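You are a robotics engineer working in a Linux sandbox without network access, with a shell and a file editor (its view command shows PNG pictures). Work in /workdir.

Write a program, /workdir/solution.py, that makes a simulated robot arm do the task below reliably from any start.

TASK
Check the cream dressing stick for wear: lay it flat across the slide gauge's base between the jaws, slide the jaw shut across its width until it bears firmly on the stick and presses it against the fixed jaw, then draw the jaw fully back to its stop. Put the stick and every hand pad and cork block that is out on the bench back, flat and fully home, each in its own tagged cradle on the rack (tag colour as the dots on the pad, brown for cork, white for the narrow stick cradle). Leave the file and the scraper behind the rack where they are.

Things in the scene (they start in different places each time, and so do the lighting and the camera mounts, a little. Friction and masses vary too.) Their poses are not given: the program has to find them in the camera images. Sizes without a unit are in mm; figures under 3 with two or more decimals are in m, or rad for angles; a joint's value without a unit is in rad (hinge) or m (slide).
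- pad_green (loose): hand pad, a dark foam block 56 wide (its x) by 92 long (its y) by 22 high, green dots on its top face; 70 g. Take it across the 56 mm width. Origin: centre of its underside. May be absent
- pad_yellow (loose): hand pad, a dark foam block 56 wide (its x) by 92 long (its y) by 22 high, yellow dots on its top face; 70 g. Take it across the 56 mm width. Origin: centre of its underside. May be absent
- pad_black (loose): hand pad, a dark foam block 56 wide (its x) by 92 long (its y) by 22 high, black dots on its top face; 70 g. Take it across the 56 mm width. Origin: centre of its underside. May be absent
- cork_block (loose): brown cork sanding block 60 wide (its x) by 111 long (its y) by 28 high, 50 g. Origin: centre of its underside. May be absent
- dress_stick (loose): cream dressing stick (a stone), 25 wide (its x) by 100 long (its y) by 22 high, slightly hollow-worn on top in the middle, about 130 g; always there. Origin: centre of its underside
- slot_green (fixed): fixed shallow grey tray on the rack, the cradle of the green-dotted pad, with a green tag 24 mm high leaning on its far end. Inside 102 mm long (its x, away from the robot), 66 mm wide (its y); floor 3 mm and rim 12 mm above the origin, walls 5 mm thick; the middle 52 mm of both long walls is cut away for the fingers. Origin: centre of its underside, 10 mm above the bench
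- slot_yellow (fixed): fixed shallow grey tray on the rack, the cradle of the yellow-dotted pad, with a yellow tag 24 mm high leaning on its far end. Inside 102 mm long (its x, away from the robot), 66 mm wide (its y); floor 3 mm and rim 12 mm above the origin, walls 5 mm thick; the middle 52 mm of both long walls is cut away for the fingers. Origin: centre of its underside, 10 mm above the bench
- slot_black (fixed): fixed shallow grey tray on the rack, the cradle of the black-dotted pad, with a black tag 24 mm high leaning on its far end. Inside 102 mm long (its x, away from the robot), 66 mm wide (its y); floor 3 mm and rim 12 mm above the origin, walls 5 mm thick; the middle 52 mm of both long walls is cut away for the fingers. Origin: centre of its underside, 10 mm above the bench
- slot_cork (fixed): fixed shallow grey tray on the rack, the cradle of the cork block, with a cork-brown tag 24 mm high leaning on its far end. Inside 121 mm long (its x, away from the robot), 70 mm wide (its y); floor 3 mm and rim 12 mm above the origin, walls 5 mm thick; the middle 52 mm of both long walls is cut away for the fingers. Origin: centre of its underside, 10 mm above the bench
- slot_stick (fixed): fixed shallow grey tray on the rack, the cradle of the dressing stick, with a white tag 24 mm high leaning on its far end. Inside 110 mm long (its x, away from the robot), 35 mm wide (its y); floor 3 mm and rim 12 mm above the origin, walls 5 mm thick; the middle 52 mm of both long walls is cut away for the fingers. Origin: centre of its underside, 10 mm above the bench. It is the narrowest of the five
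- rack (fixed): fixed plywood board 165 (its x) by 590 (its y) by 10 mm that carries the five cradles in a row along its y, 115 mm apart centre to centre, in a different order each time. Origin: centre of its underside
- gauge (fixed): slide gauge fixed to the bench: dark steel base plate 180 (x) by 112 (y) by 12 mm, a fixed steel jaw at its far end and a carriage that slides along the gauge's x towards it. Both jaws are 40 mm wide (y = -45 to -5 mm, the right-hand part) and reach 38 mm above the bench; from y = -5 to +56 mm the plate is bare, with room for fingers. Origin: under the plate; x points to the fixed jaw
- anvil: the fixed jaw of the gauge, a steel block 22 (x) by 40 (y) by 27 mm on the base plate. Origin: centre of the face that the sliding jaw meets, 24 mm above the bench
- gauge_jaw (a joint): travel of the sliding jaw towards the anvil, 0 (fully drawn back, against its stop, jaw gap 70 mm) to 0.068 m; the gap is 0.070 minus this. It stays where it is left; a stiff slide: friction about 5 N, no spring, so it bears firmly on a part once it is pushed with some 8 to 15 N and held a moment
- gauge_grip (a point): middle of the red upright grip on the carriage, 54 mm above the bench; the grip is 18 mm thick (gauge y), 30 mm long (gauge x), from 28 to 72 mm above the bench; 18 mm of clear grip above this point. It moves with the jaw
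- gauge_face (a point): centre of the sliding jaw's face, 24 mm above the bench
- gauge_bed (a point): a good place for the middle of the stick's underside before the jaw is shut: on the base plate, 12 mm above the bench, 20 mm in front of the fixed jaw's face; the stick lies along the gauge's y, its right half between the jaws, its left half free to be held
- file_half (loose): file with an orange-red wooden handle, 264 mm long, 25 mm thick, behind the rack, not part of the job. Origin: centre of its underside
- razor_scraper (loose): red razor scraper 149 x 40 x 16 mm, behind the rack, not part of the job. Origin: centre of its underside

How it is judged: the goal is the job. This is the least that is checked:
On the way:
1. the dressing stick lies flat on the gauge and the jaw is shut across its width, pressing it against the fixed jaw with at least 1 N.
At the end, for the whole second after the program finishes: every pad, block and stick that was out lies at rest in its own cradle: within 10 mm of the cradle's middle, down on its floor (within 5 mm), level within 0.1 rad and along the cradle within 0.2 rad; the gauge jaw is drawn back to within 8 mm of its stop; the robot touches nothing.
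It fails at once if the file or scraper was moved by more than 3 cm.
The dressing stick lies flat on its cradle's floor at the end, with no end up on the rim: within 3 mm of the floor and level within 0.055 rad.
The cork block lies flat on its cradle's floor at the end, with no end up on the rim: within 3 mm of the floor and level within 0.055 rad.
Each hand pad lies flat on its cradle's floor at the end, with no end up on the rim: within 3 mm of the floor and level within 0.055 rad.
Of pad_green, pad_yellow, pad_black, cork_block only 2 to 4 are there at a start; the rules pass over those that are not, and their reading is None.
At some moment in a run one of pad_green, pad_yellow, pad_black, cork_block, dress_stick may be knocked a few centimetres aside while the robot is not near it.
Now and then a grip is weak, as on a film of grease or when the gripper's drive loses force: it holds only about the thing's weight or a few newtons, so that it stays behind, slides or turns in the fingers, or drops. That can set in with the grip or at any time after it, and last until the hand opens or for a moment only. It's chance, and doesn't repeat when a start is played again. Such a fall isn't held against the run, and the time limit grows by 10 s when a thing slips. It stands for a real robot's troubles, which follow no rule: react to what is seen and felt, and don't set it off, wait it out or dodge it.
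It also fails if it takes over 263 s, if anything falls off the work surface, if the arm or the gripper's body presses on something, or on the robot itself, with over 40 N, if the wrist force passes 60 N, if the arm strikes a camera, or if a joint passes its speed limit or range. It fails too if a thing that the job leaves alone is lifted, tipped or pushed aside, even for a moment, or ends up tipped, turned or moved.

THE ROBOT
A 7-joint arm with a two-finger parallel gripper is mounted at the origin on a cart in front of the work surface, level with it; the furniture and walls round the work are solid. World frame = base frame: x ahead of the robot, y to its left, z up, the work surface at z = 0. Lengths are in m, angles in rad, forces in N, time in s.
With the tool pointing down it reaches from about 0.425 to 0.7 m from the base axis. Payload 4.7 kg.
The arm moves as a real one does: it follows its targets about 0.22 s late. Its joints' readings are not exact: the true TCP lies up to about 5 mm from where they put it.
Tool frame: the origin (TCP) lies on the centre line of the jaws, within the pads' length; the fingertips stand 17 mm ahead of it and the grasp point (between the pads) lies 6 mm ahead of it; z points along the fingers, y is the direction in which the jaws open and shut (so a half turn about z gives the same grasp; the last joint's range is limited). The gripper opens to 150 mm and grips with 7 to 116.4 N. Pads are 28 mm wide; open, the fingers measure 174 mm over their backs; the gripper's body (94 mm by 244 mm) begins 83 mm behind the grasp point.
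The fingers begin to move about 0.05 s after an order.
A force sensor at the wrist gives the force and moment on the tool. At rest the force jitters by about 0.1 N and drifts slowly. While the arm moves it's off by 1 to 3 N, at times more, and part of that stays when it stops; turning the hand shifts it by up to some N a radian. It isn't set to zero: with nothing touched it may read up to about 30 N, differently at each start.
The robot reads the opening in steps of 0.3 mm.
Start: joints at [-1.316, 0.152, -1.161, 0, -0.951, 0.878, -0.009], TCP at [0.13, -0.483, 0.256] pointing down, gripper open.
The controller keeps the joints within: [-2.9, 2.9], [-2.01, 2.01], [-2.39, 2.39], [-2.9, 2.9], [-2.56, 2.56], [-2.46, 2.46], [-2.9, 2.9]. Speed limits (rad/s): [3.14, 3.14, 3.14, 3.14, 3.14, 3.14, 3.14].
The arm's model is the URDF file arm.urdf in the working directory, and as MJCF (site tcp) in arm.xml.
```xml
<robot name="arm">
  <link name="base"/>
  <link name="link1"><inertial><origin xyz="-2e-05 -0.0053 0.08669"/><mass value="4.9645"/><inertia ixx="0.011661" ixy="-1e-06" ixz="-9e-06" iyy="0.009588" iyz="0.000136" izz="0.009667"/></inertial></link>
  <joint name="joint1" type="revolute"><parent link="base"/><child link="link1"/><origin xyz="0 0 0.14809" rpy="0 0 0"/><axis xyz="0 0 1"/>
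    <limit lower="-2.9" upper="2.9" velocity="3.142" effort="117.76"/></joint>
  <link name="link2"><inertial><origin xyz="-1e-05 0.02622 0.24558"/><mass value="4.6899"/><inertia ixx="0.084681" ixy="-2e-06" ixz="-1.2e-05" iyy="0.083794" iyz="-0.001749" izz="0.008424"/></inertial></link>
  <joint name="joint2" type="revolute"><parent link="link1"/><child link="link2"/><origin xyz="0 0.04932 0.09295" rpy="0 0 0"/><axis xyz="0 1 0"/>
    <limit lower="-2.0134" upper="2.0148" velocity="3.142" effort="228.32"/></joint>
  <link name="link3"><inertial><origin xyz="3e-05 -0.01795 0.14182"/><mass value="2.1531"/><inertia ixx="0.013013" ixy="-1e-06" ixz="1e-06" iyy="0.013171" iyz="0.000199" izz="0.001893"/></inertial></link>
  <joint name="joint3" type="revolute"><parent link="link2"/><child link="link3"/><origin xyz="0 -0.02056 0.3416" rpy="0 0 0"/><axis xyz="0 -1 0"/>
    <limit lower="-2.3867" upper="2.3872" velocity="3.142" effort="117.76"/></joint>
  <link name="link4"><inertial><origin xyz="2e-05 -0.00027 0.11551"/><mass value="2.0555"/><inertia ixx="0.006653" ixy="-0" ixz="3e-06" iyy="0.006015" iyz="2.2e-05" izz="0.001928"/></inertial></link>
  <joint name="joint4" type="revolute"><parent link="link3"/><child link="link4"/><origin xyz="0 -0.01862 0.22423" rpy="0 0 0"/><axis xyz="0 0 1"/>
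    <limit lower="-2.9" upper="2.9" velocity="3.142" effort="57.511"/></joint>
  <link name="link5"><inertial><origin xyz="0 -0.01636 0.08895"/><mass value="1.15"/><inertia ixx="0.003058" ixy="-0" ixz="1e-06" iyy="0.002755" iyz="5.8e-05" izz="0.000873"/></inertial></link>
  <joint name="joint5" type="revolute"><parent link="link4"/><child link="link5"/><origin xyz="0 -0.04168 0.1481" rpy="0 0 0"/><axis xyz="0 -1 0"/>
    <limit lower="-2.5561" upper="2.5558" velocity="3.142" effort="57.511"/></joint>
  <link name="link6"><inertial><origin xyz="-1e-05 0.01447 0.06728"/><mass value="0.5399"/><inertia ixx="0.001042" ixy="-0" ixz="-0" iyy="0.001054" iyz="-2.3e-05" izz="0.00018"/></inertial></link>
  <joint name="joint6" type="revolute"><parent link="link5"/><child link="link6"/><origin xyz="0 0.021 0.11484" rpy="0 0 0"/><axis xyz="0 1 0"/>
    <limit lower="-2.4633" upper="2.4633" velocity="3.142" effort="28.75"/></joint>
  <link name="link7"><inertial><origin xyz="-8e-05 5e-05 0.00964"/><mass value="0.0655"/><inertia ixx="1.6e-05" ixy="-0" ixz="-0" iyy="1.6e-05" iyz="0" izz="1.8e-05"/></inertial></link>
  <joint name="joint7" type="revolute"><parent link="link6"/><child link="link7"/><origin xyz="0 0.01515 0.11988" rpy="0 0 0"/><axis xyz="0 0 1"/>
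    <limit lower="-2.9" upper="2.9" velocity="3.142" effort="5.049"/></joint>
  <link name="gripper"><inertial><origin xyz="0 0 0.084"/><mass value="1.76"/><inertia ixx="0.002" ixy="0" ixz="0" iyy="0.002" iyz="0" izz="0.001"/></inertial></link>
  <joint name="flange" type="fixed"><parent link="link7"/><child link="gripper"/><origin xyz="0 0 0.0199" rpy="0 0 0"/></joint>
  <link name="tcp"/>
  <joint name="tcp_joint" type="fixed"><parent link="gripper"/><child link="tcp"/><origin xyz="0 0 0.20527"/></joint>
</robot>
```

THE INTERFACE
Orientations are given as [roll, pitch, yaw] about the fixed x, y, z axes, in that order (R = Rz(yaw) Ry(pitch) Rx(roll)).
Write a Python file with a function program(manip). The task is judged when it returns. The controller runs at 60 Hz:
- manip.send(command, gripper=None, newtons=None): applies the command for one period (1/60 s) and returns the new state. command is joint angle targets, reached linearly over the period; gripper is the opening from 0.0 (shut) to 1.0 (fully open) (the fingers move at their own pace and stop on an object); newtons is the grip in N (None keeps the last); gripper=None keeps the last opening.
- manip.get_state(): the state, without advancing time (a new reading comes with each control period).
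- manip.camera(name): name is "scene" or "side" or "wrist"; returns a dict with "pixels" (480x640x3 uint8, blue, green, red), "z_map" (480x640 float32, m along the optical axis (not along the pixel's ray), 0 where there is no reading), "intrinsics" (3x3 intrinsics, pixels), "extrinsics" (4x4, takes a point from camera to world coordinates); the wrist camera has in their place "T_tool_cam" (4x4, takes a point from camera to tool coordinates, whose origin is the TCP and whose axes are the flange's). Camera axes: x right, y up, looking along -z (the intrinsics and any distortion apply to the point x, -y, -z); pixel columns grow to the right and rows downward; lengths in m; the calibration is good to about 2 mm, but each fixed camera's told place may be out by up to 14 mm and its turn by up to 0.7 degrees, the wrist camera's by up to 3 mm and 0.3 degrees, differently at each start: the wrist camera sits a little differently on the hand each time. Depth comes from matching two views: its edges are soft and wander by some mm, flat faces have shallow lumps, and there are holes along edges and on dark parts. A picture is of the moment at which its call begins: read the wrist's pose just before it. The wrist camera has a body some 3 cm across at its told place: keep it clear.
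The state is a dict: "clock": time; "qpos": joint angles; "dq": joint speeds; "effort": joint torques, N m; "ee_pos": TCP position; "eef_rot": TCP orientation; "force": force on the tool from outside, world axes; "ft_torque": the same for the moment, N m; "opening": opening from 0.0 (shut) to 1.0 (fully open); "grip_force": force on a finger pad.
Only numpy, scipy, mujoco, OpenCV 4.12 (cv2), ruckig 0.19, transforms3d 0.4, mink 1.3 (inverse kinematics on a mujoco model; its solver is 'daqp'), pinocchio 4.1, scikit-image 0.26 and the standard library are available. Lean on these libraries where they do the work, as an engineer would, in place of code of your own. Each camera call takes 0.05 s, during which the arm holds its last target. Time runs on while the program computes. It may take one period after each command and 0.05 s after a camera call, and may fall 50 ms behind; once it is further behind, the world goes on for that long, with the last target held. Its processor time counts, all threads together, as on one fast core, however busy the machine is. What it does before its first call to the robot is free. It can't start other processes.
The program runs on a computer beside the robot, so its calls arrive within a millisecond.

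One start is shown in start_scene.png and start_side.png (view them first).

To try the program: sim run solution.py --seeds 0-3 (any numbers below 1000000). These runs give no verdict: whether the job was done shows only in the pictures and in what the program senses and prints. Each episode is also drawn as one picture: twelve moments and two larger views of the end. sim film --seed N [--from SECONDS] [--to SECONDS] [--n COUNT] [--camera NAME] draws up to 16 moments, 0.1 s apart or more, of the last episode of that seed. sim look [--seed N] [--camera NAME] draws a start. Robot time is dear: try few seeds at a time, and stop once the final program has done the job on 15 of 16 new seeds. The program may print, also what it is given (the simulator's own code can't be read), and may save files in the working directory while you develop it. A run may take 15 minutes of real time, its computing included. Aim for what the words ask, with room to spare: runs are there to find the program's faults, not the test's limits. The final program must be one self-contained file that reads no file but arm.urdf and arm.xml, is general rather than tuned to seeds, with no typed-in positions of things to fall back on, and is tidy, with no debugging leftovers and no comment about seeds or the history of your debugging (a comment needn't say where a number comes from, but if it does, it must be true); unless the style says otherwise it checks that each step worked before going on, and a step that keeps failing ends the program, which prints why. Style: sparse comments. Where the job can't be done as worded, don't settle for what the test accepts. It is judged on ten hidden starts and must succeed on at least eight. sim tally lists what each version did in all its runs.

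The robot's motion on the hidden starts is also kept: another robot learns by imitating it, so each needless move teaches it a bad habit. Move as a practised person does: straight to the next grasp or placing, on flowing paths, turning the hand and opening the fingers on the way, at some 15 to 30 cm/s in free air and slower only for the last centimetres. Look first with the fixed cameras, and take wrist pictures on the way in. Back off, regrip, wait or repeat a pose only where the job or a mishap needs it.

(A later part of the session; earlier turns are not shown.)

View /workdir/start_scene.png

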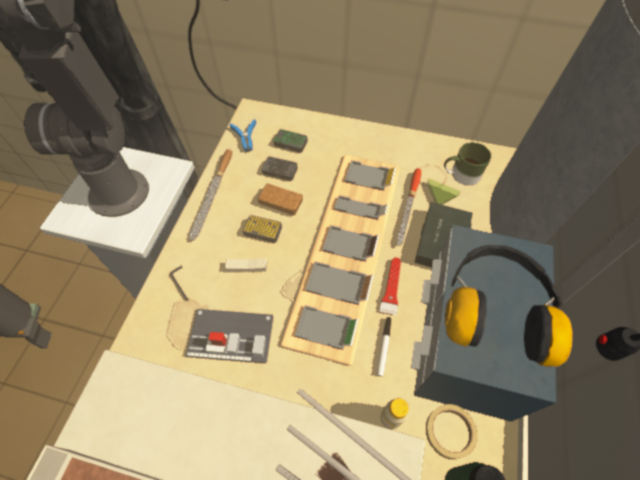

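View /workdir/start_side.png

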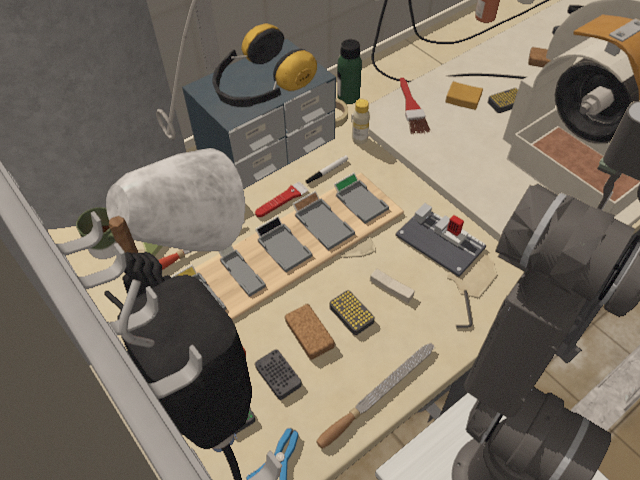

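```bash
cd /workdir; cat > dev/probe.py <<'E'
import numpy as np, pickle, mujoco, mink, time
from ruckig import Ruckig, InputParameter, OutputParameter, Result
from transforms3d.euler import euler2mat
DT=1/60
def program(manip):
    m=mujoco.MjModel.from_xml_path('arm.xml');cfg=mink.Configuration(m)
    ft=mink.FrameTask('tcp','site',1.,.5);pt=mink.PostureTask(m,np.array([0,1,1,4,1,1,0])*1e-3,gain=.05)
    s=manip.get_state();cfg.update(s['qpos']);pt.set_target(s['qpos'])
    otg=Ruckig(4,DT);I=InputParameter(4);O=OutputParameter(4)
    I.current_position=[*s['ee_pos'],s['eef_rot'][2]];I.max_acceleration=[1,1,1,5];I.max_jerk=[6,6,6,30]
    log=[];pics=[];G=[1.,40]
    def step():
        r=otg.update(I,O);O.pass_to_input(I);p=np.array(O.new_position)
        ft.set_target(mink.SE3.from_rotation_and_translation(mink.SO3.from_matrix(euler2mat(np.pi,0,p[3])),p[:3]))
        for _ in range(2):cfg.integrate_inplace(mink.solve_ik(cfg,[ft,pt],DT,'daqp',1e-9),DT)
        s=manip.send(cfg.q,*G);log.append((p,cfg.q.copy(),s));return r
    def pic(n):
        s=manip.get_state();pics.append((n,s,manip.camera('wrist')))
    def go(p,v=.25,at=None):
        I.target_position=p;I.max_velocity=[v,v,v,1.5];k=0
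        while step()==Result.Working:
            k+=1
            if k==at:pic('moving')
    def wait(t):
        for _ in range(int(t*60)):step()
    pi=np.pi
    go([.42,-.31,.16,pi]);wait(1);pic('gauge');G[0]=.4
    go([.41,.30,.12,pi+.16],at=80);wait(1);pic('stick');G[0]=.55
    go([.41,.097,.10,pi+.08]);wait(1);pic('pad')
    go([.41,.097,.05,pi+.08]);wait(.5);pic('padlow')
    go([.41,.097,.024,pi+.08],.05);wait(.5);pic('at');G[0]=0;wait(1.2);pic('held')
    go([.41,.097,.10,pi+.08]);wait(1);pic('up')
    go([.58,0,.10,pi],at=25);wait(.6);pic('near')
    go([.65,0,.08,pi]);wait(.6);pic('over')
    go([.41,0,.08,pi]);go([.41,0,.034,pi]);wait(.5)
    f0=log[-1][2]['force'][2];I.target_position=[.41,0,.01,pi];I.max_velocity=[.01]*4
    while step()==Result.Working and log[-1][2]['force'][2]-f0<6:pass
    go(list(I.current_position));wait(.7);G[0]=.55;wait(.7)
    go([.41,0,.12,pi]);G[0]=.35;go([.46,-.28,.12,pi/2]);wait(.6);pic('g90')
    go([.46,-.28,.12,pi*1.5]);wait(.6);pic('g270')
    pickle.dump((log,pics),open('/workdir/data/probe.pkl','wb'))
E
sim run dev/probe.py --seeds 0; ls pics; python3 -c "import matplotlib;print(matplotlib.__version__)"
cat > dev/pv.py <<'E'
import numpy as np,pickle,cv2
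log,pics=pickle.load(open('data/probe.pkl','rb'))
ims=[cv2.putText(c['pixels'].copy(),n,(5,20),0,.7,(0,0,255),2) for n,s,c in pics if n!='padlow']
cv2.imwrite('data/w.png',np.vstack([np.hstack(ims[i:i+3]) for i in(0,3,6,9)]))
np.set_printoptions(precision=1,suppress=True,linewidth=200)
for p,q,s in log[::12]:print(f"{s['clock']:.2f}",p[:3]*1e3,(s['ee_pos']-p[:3])*1e3,(s['qpos']-q)*1e3,s['force'],round(s['opening']*150,1),round(s['grip_force'],1))
E
python3 dev/pv.py
```

View /workdir/data/w.png

```text
seed 0: ran (31.48 s, 0.15 s of it while the program computed)
  peaks (forces smoothed over 0.04 s; joint_speed as a share of its limit): {'wrist_N': 43.55, 'joint_speed': 0.49}
seed 0 drawn, picture: /workdir/pics/film_11_0.png
1 run
film_11_0.png
0.02 [ 130.7 -477.9  246.4] [ 0.  -0.1  0.4] [-3.8 20.5 23.9  4.4 -1.2 21.6 -2.7] [  4.1   7.1 -10.8] 149.9 0.0
0.22 [ 140.8 -468.4  239.2] [-9.9 -9.2  4.7] [-28.2  30.6  43.8   4.4   2.6  28.5  22.7] [ 3.6  6.8 -9.6] 149.9 0.0
0.42 [ 182.8 -442.6  226.6] [-42.7 -25.9  11.3] [-96.1  30.6  57.3  -5.6   4.9  33.7  90.4] [ 0.8  6.1 -9.4] 149.9 0.0
0.62 [ 232.8 -416.3  214. ] [-49.9 -28.   12.5] [-121.1   10.9   40.1    2.1   -3.1   27.4  109. ] [  0.8   6.7 -10.5] 149.9 0.0
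0.82 [ 282.8 -390.1  201.3] [-52.9 -27.2  12.3] [-126.    -9.5   20.     2.3  -14.8   19.8  112.9] [ 1.3  6.2 -9.2] 149.9 0.0
1.02 [ 332.8 -363.8  188.7] [-53.7 -27.3  15.6] [-123.3  -35.8   -0.2    2.3  -22.3   13.3  116.6] [ 4.7  6.8 -9.8] 149.9 0.0
1.22 [ 382.6 -337.5  176.1] [-54.7 -26.5  14.3] [-117.   -54.7  -24.5    2.3  -27.6    5.6  122.6] [  4.4   7.  -10.5] 149.9 0.0
1.42 [ 416.1 -313.9  163.6] [-42.4 -21.6  10.3] [-87.7 -42.8 -22.    2.3 -23.2   9.2  95.6] [  2.5   6.4 -11. ] 149.9 0.0
1.62 [ 420. -310.  160.] [-11.3   1.2   2.1] [-13.8 -15.3 -11.4   2.8 -10.3   5.4  18.2] [  4.4   9.9 -10.2] 149.9 0.0
1.82 [ 420. -310.  160.] [-1.8  2.7 -0. ] [ 0.1 -4.4 -4.6  2.3 -2.7  1.   4.2] [  3.    6.4 -10.1] 149.9 0.0
2.02 [ 420. -310.  160.] [-0.5  0.8 -0.1] [-0.1 -1.1 -1.3  0.8 -0.9  0.2  0.5] [ 2.8  6.5 -9.8] 149.9 0.0
2.22 [ 420. -310.  160.] [-0.2  0.2 -0.1] [-0.1 -0.2 -0.4  0.3 -0.3  0.1  0. ] [  2.6   6.4 -10. ] 149.9 0.0
2.42 [ 420. -310.  160.] [-0.1  0.1 -0. ] [-0.1 -0.  -0.1  0.1 -0.1  0.  -0. ] [  2.7   6.4 -10.3] 149.9 0.0
2.67 [ 420. -310.  160.] [-0. -0.  0.] [-0.1  0.1  0.2  0.  -0.   0.1  0.1] [  2.7   6.5 -10. ] 149.9 0.0
2.87 [ 419.3 -297.6  157.3] [  1.  -12.5   2.6] [-18.3  20.5  28.7   0.    5.1  12.6  -8.2] [ 2.4  6.3 -9.8] 119.2 0.0
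3.07 [ 418.5 -253.7  154.4] [ -1.2 -51.    3.9] [-76.3  65.1  78.2 -10.5  21.3  27.1 -50.5] [ -2.5  -2.5 -10.3] 75.3 0.0
3.27 [ 417.8 -203.7  151.5] [  2.9 -54.5   4.3] [-95.2  70.8  82.4  -1.1  21.7  28.  -75.6] [ 4.8  8.1 -8.7] 60.2 0.0
3.47 [ 417.1 -153.7  148.6] [  3.6 -55.9   4.7] [-107.2   61.6   71.3   -1.5   18.6   22.5  -88.5] [ 2.8  6.1 -9.9] 59.9 0.0
3.67 [ 416.4 -103.7  145.7] [  4.1 -55.9   4.9] [-116.6   48.1   56.7   -1.5   14.6   17.   -98.2] [  2.4   5.9 -10.3] 59.9 0.0
3.87 [415.7 -53.7 142.8] [  4.5 -55.6   5. ] [-124.2   32.5   41.3   -1.5    9.9   12.2 -105.6] [  3.7   6.4 -10.2] 59.9 0.0
4.12 [415.   -3.7 139.9] [  4.7 -43.3   4.4] [-100.9   11.6   20.6   -1.4    4.     6.7  -90.8] [ 3.3  5.3 -9.6] 59.9 0.0
4.32 [414.3  46.2 137. ] [  4.5 -53.1   4.9] [-126.    -3.     8.5   -1.5   -1.4    4.1 -108.6] [ 2.9  5.6 -9.7] 59.9 0.0
4.52 [413.6  96.2 134.1] [  3.2 -54.7   6.5] [-127.9  -25.1   -7.6   -1.5  -10.9    0.5 -108.6] [ 3.   6.3 -9.3] 59.9 0.0
4.72 [412.8 146.2 131.2] [ -1.5 -55.8   2.5] [-123.   -42.7  -33.8   -1.4  -16.5   -3.  -103.7] [  2.1   5.3 -10.4] 59.9 0.0
4.92 [412.1 196.2 128.3] [ -1.4 -56.4   2.4] [-115.4  -57.9  -50.4   -1.5  -20.1   -7.7  -95.9] [ 3.6  6.1 -9.5] 59.9 0.0
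5.12 [411.4 246.2 125.4] [ -1.  -56.9   2.5] [-106.2  -70.9  -66.1   -1.4  -23.2  -13.3  -86.6] [  1.6   6.1 -10.4] 59.9 0.0
5.32 [410.7 289.  122.5] [ -0.7 -50.2   2.6] [-85.1 -71.2 -69.8  -1.4 -22.1 -15.6 -65.7] [  3.3   6.  -11.1] 59.9 0.0
5.52 [410. 300. 120.] [ -1.5 -16.4   2. ] [-24.  -31.7 -30.   -1.1  -9.7  -9.6 -16.8] [ 1.5  6.6 -8.6] 59.9 0.0
5.72 [410. 300. 120.] [-1.1 -2.9  0.3] [-2.3 -7.2 -7.4 -1.3 -2.  -2.2 -3.7] [ 2.5  6.4 -9.7] 59.9 0.0
5.92 [410. 300. 120.] [ 0.1 -1.1  0. ] [-0.6 -1.6 -1.7 -1.5 -0.5 -0.6 -0.6] [ 3.   6.1 -9.7] 59.9 0.0
6.12 [410. 300. 120.] [ 0.4 -0.8  0. ] [-0.6 -0.4 -0.4 -1.4 -0.2 -0.2 -0.1] [ 2.7  6.2 -9.9] 59.9 0.0
6.32 [410. 300. 120.] [ 0.2 -0.4 -0. ] [-0.7 -0.1 -0.1 -0.2 -0.1 -0.1 -0. ] [ 2.8  5.9 -9.9] 59.9 0.0
6.52 [410. 300. 120.] [ 0.  -0.1 -0. ] [ 0.  -0.  -0.  -0.2 -0.  -0.  -0. ] [ 2.7  5.9 -9.9] 59.9 0.0
6.77 [410.  295.4 118. ] [-0.   4.7  2. ] [ 7.7  6.1 11.5 -0.2  0.7  6.1 -0.5] [ 2.8  6.  -9.8] 76.1 0.0
6.97 [410.  260.3 114.4] [ 1.3 35.4  4.7] [57.4 50.5 65.6  0.7 13.4 26.1 40.4] [ 2.6  7.5 -9.4] 82.4 0.0
7.17 [410.  210.4 110.9] [ 1.8 51.   4.5] [91.5 67.2 80.5  0.6 18.5 29.6 75. ] [ 2.8  8.1 -8.1] 82.4 0.0
7.37 [410.  160.4 107.3] [ 2.6 53.9  5.1] [106.   60.6  72.3   0.6  16.3  25.2  90.6] [ 3.4  6.6 -9.5] 82.4 0.0
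7.57 [410.  114.1 103.7] [ 3.  50.5  5.3] [107.7  45.   55.7   0.5  11.8  19.3  92.6] [  3.2   6.7 -10.7] 82.4 0.0
7.77 [410.   97.2 100.2] [ 3.3 20.4  5.2] [44.3 17.3 28.7  0.5  3.7 13.6 38.8] [ 2.   6.6 -9.6] 82.4 0.0
7.97 [410.  97. 100.] [-0.5  2.5  1.8] [ 3.6  3.9  7.8  2.4  0.7 10.   7.5] [ 1.5  8.  -9.9] 82.4 0.0
8.17 [410.  97. 100.] [-0.3  1.   0.5] [0.2 0.9 1.9 2.3 0.5 3.2 1.3] [ 2.6  6.4 -9.7] 82.4 0.0
8.37 [410.  97. 100.] [-0.2  1.1  0.1] [0.2 0.2 0.5 2.3 0.4 1.1 0.3] [ 2.8  6.1 -9.8] 82.4 0.0
8.57 [410.  97. 100.] [-0.2  1.1  0.1] [0.2 0.  0.1 2.3 0.4 0.4 0.1] [ 2.9  6.3 -9.7] 82.4 0.0
8.77 [410.  97. 100.] [-0.5  1.  -0. ] [ 0.2  0.   0.   2.3 -0.4  0.1  0. ] [ 2.9  6.6 -9.9] 82.4 0.0
9.02 [410.   97.   97.6] [-0.3  0.3  2.4] [ 0.3 -1.7  4.2  0.4 -2.6  3.8  0. ] [ 2.8  6.3 -9.6] 82.4 0.0
9.22 [410.   97.   73.2] [-1.2 -0.1 23.1] [  0.3 -22.   36.    0.1 -25.2  32.7   0. ] [ 1.8  5.4 -9.3] 82.4 0.0
9.42 [410.   97.   51.3] [-0.3  0.1 23.3] [  0.3 -24.4  34.3   0.1 -25.5  32.1   0. ] [ 2.8  6.1 -9.2] 82.4 0.0
9.62 [410.  97.  50.] [-0.7 -0.   5.5] [ 0.3 -5.9  8.1  0.1 -7.7  7.7  0. ] [  3.5   6.1 -10.1] 82.4 0.0
9.82 [410.  97.  50.] [ 0.1 -0.1  1.1] [-0.3 -1.1  1.7  0.  -1.6  1.   0. ] [ 2.9  6.2 -9.9] 82.4 0.0
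10.02 [410.  97.  50.] [ 0.2 -0.1  0.3] [-0.3 -0.3  0.5  0.1 -0.4  0.1  0. ] [ 2.5  6.2 -9.5] 82.4 0.0
10.27 [410.   97.   45.4] [ 0.2 -0.1  4.5] [-0.3 -4.9  6.5  0.1 -4.6  6.4  0. ] [ 2.6  6.3 -9.5] 82.4 0.0
10.47 [410.   97.   35.4] [ 0.1 -0.1  9.4] [ -0.3 -10.7  13.3   0.1 -10.2  13.5   0. ] [ 3.2  6.7 -9.5] 82.4 0.0
10.67 [410.   97.   25.7] [ 0.  -0.3 10.3] [ -0.3 -12.1  14.3  -0.3 -11.6  15.2  -0.1] [1.9 5.8 6.3] 82.4 9.6
10.87 [410.  97.  24.] [ 1.5 -9.9  7.9] [ -4.2  -8.3  11.3 -19.7  -7.8  15.4   3.5] [ -1.  -13.5  25.4] 82.7 20.1
11.07 [410.  97.  24.] [2.4 1.4 0.8] [ 8.2 -1.   1.  -6.3 -0.8 -6.7 -0.8] [  3.8   4.1 -10.1] 82.4 0.3
11.27 [410.  97.  24.] [ 1.3 -2.2 -0.1] [-3.   0.2 -0.1 -2.8 -0.3 -2.9 -3.7] [ 2.5  6.1 -9.6] 82.4 0.0
11.52 [410.  97.  24.] [ 0.4 -0.8 -0.1] [-1.6  0.2 -0.1 -0.5 -0.3 -1.3 -1.3] [  2.4   7.  -10. ] 65.6 0.1
11.72 [410.  97.  24.] [ 0.4 -0.7 -0.1] [-1.4  0.2 -0.  -0.4 -0.2 -1.  -0.5] [ 3.   6.4 -9.8] 56.2 40.0
11.92 [410.  97.  24.] [ 0.4 -0.7 -0.1] [-1.4  0.2 -0.1 -0.4  0.4 -0.3 -1.6] [ 3.1  6.2 -9.9] 56.4 1.6
12.12 [410.  97.  24.] [ 0.3 -0.6 -0.1] [-1.   0.2 -0.1 -0.5  0.4 -0.1 -0.6] [ 3.2  5.9 -9.9] 56.4 1.6
12.32 [410.  97.  24.] [ 0.1 -0.  -0.1] [-0.3  0.2 -0.1  0.2  0.4  0.  -0.2] [ 3.1  5.9 -9.9] 56.4 1.6
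12.52 [410.  97.  24.] [ 0.   0.2 -0.1] [-0.   0.2 -0.1  0.5  0.4  0.  -0.1] [ 3.1  5.9 -9.9] 56.4 1.6
12.77 [410.   97.   28.6] [ 0.   0.2 -4.7] [ 0.   5.9 -6.1  0.5  5.5 -6.7 -0. ] [ 3.   5.8 -9.7] 56.4 1.6
12.97 [410.  97.  61.] [ -3.   -0.4 -34.6] [  0.1  37.1 -50.4   0.6  34.5 -46.4  -0.1] [  3.    6.2 -11.3] 56.4 1.6
13.17 [410.   97.   94.5] [ -2.5  -0.3 -36.1] [  0.1  32.4 -57.8   0.5  36.4 -46.1  -0. ] [ 2.8  6.  -9. ] 10.0 0.0
13.37 [410.  97. 100.] [  0.6   0.4 -10.8] [  0.1   8.4 -18.8   0.5  13.1 -15.1  -0. ] [ 3.1  6.5 -9.2] 0.6 0.0
13.57 [410.  97. 100.] [-0.3  0.2 -2.2] [ 0.1  1.4 -4.1  0.5  2.8 -2.  -0. ] [ 2.5  6.4 -9.8] 0.6 0.0
13.77 [410.  97. 100.] [-0.4  0.2 -0.7] [ 0.1  0.5 -1.2  0.5  0.6 -0.1 -0. ] [ 2.8  6.2 -9.6] 0.6 0.0
13.97 [410.  97. 100.] [-0.2  0.2 -0.2] [ 0.1  0.2 -0.3  0.5  0.1  0.1 -0. ] [ 2.6  6.2 -9.7] 0.6 0.0
14.17 [410.  97. 100.] [-0.1  0.3 -0.1] [ 0.1  0.1 -0.1  0.5  0.   0.1 -0. ] [ 2.7  6.4 -9.8] 0.6 0.0
14.42 [410.  97. 100.] [-0.1  0.3 -0. ] [ 0.2  0.  -0.   0.5  0.   0.1  0.2] [ 2.8  6.5 -9.8] 0.6 0.0
14.62 [420.   87.7 100. ] [-9.8  9.6  0.3] [ 26.4 -21.3 -19.2   0.6  -6.9  -5.4  13.2] [  2.5   6.4 -10.3] 0.6 0.0
14.82 [462.1  64.2 100. ] [-40.7  25.7   1.8] [ 70.7 -96.2 -91.1   0.5 -31.5 -24.9  44.6] [ 0.8  6.1 -9.1] 0.6 0.0
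15.07 [512.1  40.4 100. ] [-48.5  25.5   1.7] [  61.1 -121.  -127.1    0.6  -35.   -39.4   40.5] [ 0.1  6.9 -8.5] 0.6 0.0
15.27 [559.5  16.6 100. ] [-50.6  28.9   1.9] [  58.3 -131.2 -149.3    0.6  -35.5  -52.6   35. ] [  2.8   6.7 -10.1] 0.6 0.0
15.47 [579.5   0.5 100. ] [-24.2  21.9   1.4] [ 38.6 -70.9 -84.2   0.5 -18.8 -38.   15.9] [ 3.2  6.3 -9.9] 0.6 0.0
15.67 [580.  -0. 100.] [-3.4 -0.2  0.7] [  0.2 -16.  -18.5  -0.8  -4.4 -13.5   2.1] [  4.6   4.3 -10.1] 0.6 0.0
15.87 [580.   0. 100.] [-0.5  1.6  0.3] [ 2.5 -3.3 -3.4  0.5 -1.2 -3.2  0.9] [  3.    5.5 -10.1] 0.6 0.0
16.07 [580.   0. 100.] [-0.1  4.7  0.1] [ 7.7 -0.8 -0.7  0.5 -0.4 -0.9  0.3] [ 3.   5.7 -9.9] 0.6 0.0
16.32 [581.6   0.   98.5] [-1.6  1.2  1.5] [ 1.6 -5.3 -3.2  0.5 -2.3 -0.4  0.1] [ 2.7  6.4 -9.8] 0.6 0.0
16.52 [606.5   0.   91.6] [-25.6   0.2   6.5] [ -0.4 -65.4 -68.6   0.5 -22.4 -16.4  -0.3] [-0.5  6.9 -8.7] 0.6 0.0
16.72 [641.5   0.   84.5] [-35.5  -0.    7.4] [  -0.9  -99.3 -115.3    0.5  -32.6  -42.9   -0.7] [ 2.2  7.6 -9.8] 0.6 0.0
16.92 [650.   0.  80.] [-12.3  -0.3   4.4] [ -1.  -40.6 -45.5   0.5 -14.3 -21.7  -0.8] [  3.2   6.2 -10.6] 0.6 0.0
17.12 [650.   0.  80.] [-2.1 -0.4  0.3] [-1.  -6.8 -8.7  0.5 -2.9 -5.3 -0.8] [ 3.   6.6 -9.4] 0.6 0.0
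17.32 [650.   0.  80.] [-0.2 -0.4  0.2] [-1.  -1.4 -1.3  0.5 -0.5 -1.1 -0.8] [ 2.8  6.2 -9.9] 0.6 0.0
17.52 [650.   0.  80.] [ 0.  -0.4  0.1] [-1.  -0.4 -0.2  0.5 -0.1 -0.3 -0.3] [ 2.6  6.3 -9.8] 0.6 0.0
17.77 [643.8   0.   80. ] [ 6.2 -0.4  0.1] [-0.9 17.8 24.4  0.5  5.8 12.3 -0. ] [ 2.5  6.2 -9.9] 0.6 0.0
17.97 [606.2   0.   80. ] [37.7 -0.4 -0.1] [ -0.5 102.  135.4   0.5  34.2  63.9   0.4] [ 4.   7.3 -9.1] 0.6 0.0
18.17 [556.2   0.   80. ] [53.7 -0.1  0.9] [  0.2 140.4 180.    0.5  42.4  78.3   1.1] [  3.3   5.9 -10.6] 0.6 0.0
18.37 [506.2   0.   80. ] [57.1  0.3  2.2] [  1.  145.1 176.6   0.5  40.5  67.8   1.9] [ 3.5  6.  -8.2] 0.6 0.0
18.57 [456.3   0.   80. ] [57.7  0.7  3. ] [  2.  145.8 165.3   0.5  40.   54.5   2.9] [ 2.1  7.  -8.9] 0.6 0.0
18.77 [417.2   0.   80. ] [46.9  1.1  3.7] [  3.  120.  127.7   0.5  33.8  37.3   2.7] [ 2.5  5.7 -8.9] 0.6 0.0
18.97 [410.   0.  80.] [15.   1.4  3.6] [ 3.2 41.6 47.9  0.5 11.6 21.8  2.1] [  1.5   6.7 -10.2] 0.6 0.0
19.17 [410.    0.   72.2] [3.6 1.2 9.3] [ 2.4  1.7 24.4  0.5 -5.  18.1  0.9] [ 2.5  6.1 -9.2] 0.6 0.0
19.37 [410.    0.   44.9] [-0.5  0.1 26.6] [  0.8 -27.5  40.7  -0.4 -30.   38.9   0.4] [ 1.4  6.2 -9.2] 0.6 0.0
19.57 [410.   0.  34.] [-0.1 -0.2 14.4] [  0.  -17.1  20.   -0.4 -17.3  19.2   0.1] [  2.9   5.9 -10.7] 0.6 0.0
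19.77 [410.   0.  34.] [-0.1 -0.2  2.8] [-0.1 -3.5  3.9 -0.4 -4.   3.3  0.1] [ 2.9  6.2 -9.9] 0.6 0.0
19.97 [410.   0.  34.] [ 0.2 -0.2  0.6] [-0.1 -0.7  0.9 -0.4 -0.8  0.4  0. ] [ 2.9  6.1 -9.5] 0.6 0.0
20.17 [410.    0.   33.7] [ 0.1 -0.2  0.4] [-0.1 -0.5  0.6 -0.4 -0.5  0.4  0. ] [ 2.8  6.4 -9.5] 0.6 0.0
20.37 [410.    0.   31.7] [ 0.1 -0.2  1.8] [-0.1 -2.1  2.5 -0.4 -1.9  2.4  0. ] [ 2.7  6.1 -9.4] 0.6 0.0
20.57 [410.    0.   29.7] [ 0.  -0.2  2. ] [-0.1 -2.5  2.8 -0.4 -2.4  2.9  0. ] [ 2.9  6.3 -9.7] 0.6 0.0
20.77 [410.    0.   27.7] [-0.  -0.2  2.1] [-0.1 -2.6  2.9 -0.4 -2.5  3.   0. ] [ 2.6  6.4 -9.7] 0.6 0.0
20.97 [410.    0.   25.7] [ 0.  -0.2  2.1] [-0.1 -2.6  2.9 -0.4 -2.5  3.   0. ] [  3.    6.1 -10. ] 0.6 0.0
21.17 [410.    0.   23.7] [ 0.  -0.2  2.1] [-0.1 -2.6  2.8 -0.4 -2.5  3.   0. ] [ 3.   6.3 -9.5] 0.6 0.0
21.37 [410.    0.   21.7] [ 0.  -0.2  2.1] [-0.1 -2.7  2.8 -0.4 -2.5  3.   0. ] [ 2.7  6.5 -9.5] 0.6 0.0
21.57 [410.    0.   19.7] [ 0.  -0.2  2.1] [-0.1 -2.7  2.8 -0.4 -2.5  3.   0. ] [ 3.1  6.8 -9.9] 0.6 0.0
21.77 [410.    0.   17.7] [ 0.  -0.2  2.1] [-0.1 -2.7  2.8 -0.4 -2.5  3.   0. ] [ 3.1  6.9 -9.4] 0.6 0.0
21.97 [410.    0.   15.7] [ 0.  -0.2  2.1] [-0.1 -2.8  2.7 -0.4 -2.5  3.   0. ] [ 2.7  6.5 -9.4] 0.6 0.0
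22.17 [410.    0.   13.7] [ 0.  -0.2  2.5] [-0.1 -3.1  3.3 -0.4 -2.4  4.3  0. ] [ 2.8  6.3 -6.5] 0.6 1.5
22.37 [410.    0.   13.6] [ 0.  -0.2  2.6] [-0.1 -2.7  3.9 -0.4 -2.1  5.3  0.5] [-0.7  6.8  8.1] 0.6 8.8
22.57 [410.    0.   13.6] [ 0.1 -0.2  2.6] [-0.1 -2.7  3.9 -0.4 -2.   5.4  0.5] [-1.2  6.4  9.5] 0.6 9.5
22.77 [410.    0.   13.6] [ 0.1 -0.2  2.6] [-0.1 -2.7  3.9 -0.4 -1.9  5.4  0.5] [-1.4  6.5  9.7] 0.6 9.6
22.97 [410.    0.   13.6] [ 0.1 -0.2  2.6] [-0.1 -2.7  3.9 -0.4 -1.9  5.4  0.5] [-1.5  6.4  9.6] 0.6 9.7
23.17 [410.    0.   13.6] [0.1 1.8 2.6] [ 2.2 -2.7  3.9  2.2 -1.9  5.4  7.4] [-1.8 17.4  9.9] 5.1 9.8
23.37 [410.    0.   13.6] [2.5 2.7 2.8] [ 1.8 -2.7  4.3  4.9  0.7  2.4 10.8] [ 2.4 17.8  8.4] 45.9 9.0
23.57 [410.    0.   13.6] [3.2 2.8 3. ] [ 1.9 -2.8  4.5  5.   1.3  1.7 10.8] [ 2.9 19.1  9.9] 80.4 9.8
23.77 [410.    0.   13.6] [3.2 2.8 3. ] [ 2.  -2.8  4.5  4.9  1.3  1.6 10.7] [ 2.6 18.2  9.9] 82.4 9.8
23.97 [410.    0.   21.5] [ 3.3  2.8 -4.9] [ 1.9  7.7 -5.6  4.9 10.5 -9.9 10.7] [ 2.6 18.6  9.8] 82.4 9.8
24.17 [410.    0.   61.5] [ -0.2   0.7 -42.8] [ -1.4  47.6 -62.2   3.1  44.9 -66.7  10.3] [  2.5   4.9 -13.1] 82.4 0.0
24.37 [410.    0.  106.2] [ -0.8  -2.1 -48.6] [ -7.3  42.9 -79.5   2.1  49.4 -69.3   5.5] [ 2.1  6.3 -8.9] 82.4 0.0
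24.57 [410.    0.  119.9] [  2.1  -2.1 -22.2] [ -7.3  16.3 -39.3   2.1  24.  -35.6   4.6] [ 3.6  6.4 -7.9] 82.4 0.0
24.77 [412.6  -3.4 120. ] [-2.1  2.  -5. ] [  3.8  -3.8 -15.5   0.8   3.4  -9.1  -6.6] [ 2.2  6.2 -9.6] 69.0 0.0
24.97 [419.9 -35.7 120. ] [-8.1 33.6  0.8] [ 78.7 -26.3 -22.4   0.6  -6.7  -1.5 -80.2] [ 1.1  6.7 -8.8] 52.7 0.0
25.17 [427.1 -85.4 120. ] [-9.8 52.9  1. ] [ 119.1  -42.1  -36.7    0.1  -16.5   -6.4 -175. ] [ 2.7  6.5 -9.6] 52.5 0.0
25.37 [ 434.3 -135.4  120. ] [-8.9 57.2  1.2] [ 119.8  -57.   -52.4    0.   -20.5  -11.4 -204.7] [ 2.4  6.7 -8.5] 52.5 0.0
25.57 [ 441.6 -185.4  120. ] [-8.3 58.2  1.2] [ 111.3  -69.9  -68.1    0.   -23.6  -17.1 -216.3] [  4.3   6.4 -10.8] 52.5 0.0
25.77 [ 448.8 -235.4  120. ] [-7.9 58.6  1.3] [ 101.1  -81.   -83.6    0.   -26.   -23.7 -222.3] [ 3.9  7.9 -8.1] 52.5 0.0
25.97 [ 456.1 -273.5  120. ] [-7.5 47.5  1.2] [  73.1  -75.   -81.2   -0.   -23.5  -24.8 -163.1] [ 3.5  6.9 -8.8] 52.5 0.0
26.17 [ 460. -280.  120.] [-6.1  9.1  0.8] [ 13.8 -31.3 -34.1  -6.4 -10.6 -18.4 -53.1] [  5.4   3.2 -11.8] 52.5 0.0
26.37 [ 460. -280.  120.] [-1.6  1.4  0.5] [ 2.1 -7.3 -7.1 -1.8 -3.6 -5.4 -9.6] [ 3.4  4.8 -9.8] 52.5 0.0
26.57 [ 460. -280.  120.] [-0.7 -0.2  0.2] [ 0.3 -1.7 -1.4 -1.7 -1.2 -1.5 -1.4] [ 4.   6.5 -9.8] 52.5 0.0
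26.77 [ 460. -280.  120.] [-0.4 -0.4  0.1] [ 0.3 -0.4 -0.3 -1.6 -0.4 -0.5 -0.2] [ 4.1  6.6 -9.9] 52.5 0.0
27.02 [ 460. -280.  120.] [-0.1 -0.   0. ] [ 0.3 -0.1 -0.1 -0.6 -0.1 -0.1 39.2] [ 4.3  6.7 -9.5] 52.5 0.0
27.22 [ 460. -280.  120.] [ 0.  0. -0.] [  0.2  -0.   -0.   -0.2  -0.1  -0.1 191.6] [ 3.8  6.7 -9.8] 52.5 0.0
27.42 [ 460. -280.  120.] [ 0.   0.1 -0. ] [  0.3  -0.   -0.   -0.2  -0.1  -0.1 293.4] [ 3.3  6.9 -9.6] 52.5 0.0
27.62 [ 460. -280.  120.] [ 0.   0.1 -0. ] [  0.3  -0.   -0.   -0.2  -0.1  -0.1 315.8] [ 3.8  7.2 -9.1] 52.5 0.0
27.82 [ 460. -280.  120.] [ 0.   0.1 -0. ] [  0.3  -0.   -0.   -0.2  -0.1  -0.1 316.3] [ 3.7  7.3 -9.5] 52.5 0.0
28.02 [ 460. -280.  120.] [ 0.   0.1 -0. ] [  0.3  -0.   -0.   -0.2  -0.1  -0.1 312.1] [ 3.8  7.  -9.7] 52.5 0.0
28.22 [ 460. -280.  120.] [ 0.   0.1 -0. ] [  0.3  -0.   -0.   -0.2  -0.1  -0.1 308.3] [ 2.1  7.3 -9.9] 52.5 0.0
28.42 [ 460. -280.  120.] [ 0.   0.1 -0. ] [  0.3  -0.   -0.   -0.2  -0.1  -0.1 308.2] [ 1.4  5.9 -8.8] 52.5 0.0
28.62 [ 460. -280.  120.] [ 0.   0.1 -0. ] [  0.3  -0.   -0.   -0.2  -0.1  -0.1 308.2] [  2.7   5.9 -10.4] 52.5 0.0
28.82 [ 460. -280.  120.] [ 0.  0. -0.] [  0.3  -0.   -0.   -0.2  -0.1  -0.1 308.2] [  2.6   4.3 -10.3] 52.5 0.0
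29.02 [ 460. -280.  120.] [ 0.  0. -0.] [  0.3  -0.   -0.   -0.2  -0.1  -0.1 302.4] [ 3.6  5.8 -8.8] 52.5 0.0
29.22 [ 460. -280.  120.] [0. 0. 0.] [  0.3  -0.   -0.   -0.2  -0.1  -0.1 197.4] [ 3.5  4.  -9.8] 52.5 0.0
29.42 [ 460. -280.  120.] [ 0.  0. -0.] [ 0.3 -0.  -0.  -0.2 -0.1 -0.1 48. ] [ 3.1  4.7 -9. ] 52.5 0.0
29.62 [ 460. -280.  120.] [0. 0. 0.] [ 0.3 -0.  -0.  -0.2 -0.1 -0.1  3.7] [  2.8   5.4 -10. ] 52.5 0.0
29.82 [ 460. -280.  120.] [-0.1 -0.1  0. ] [-0.1 -0.  -0.  -0.2 -0.1 -0.1 -1.3] [ 3.1  5.4 -9.7] 52.5 0.0
Traceback (most recent call last):
  File "<string>", line 1, in <module>
    import matplotlib;print(matplotlib.__version__)
    ^^^^^^^^^^^^^^^^^
ModuleNotFoundError: No module named 'matplotlib'
```

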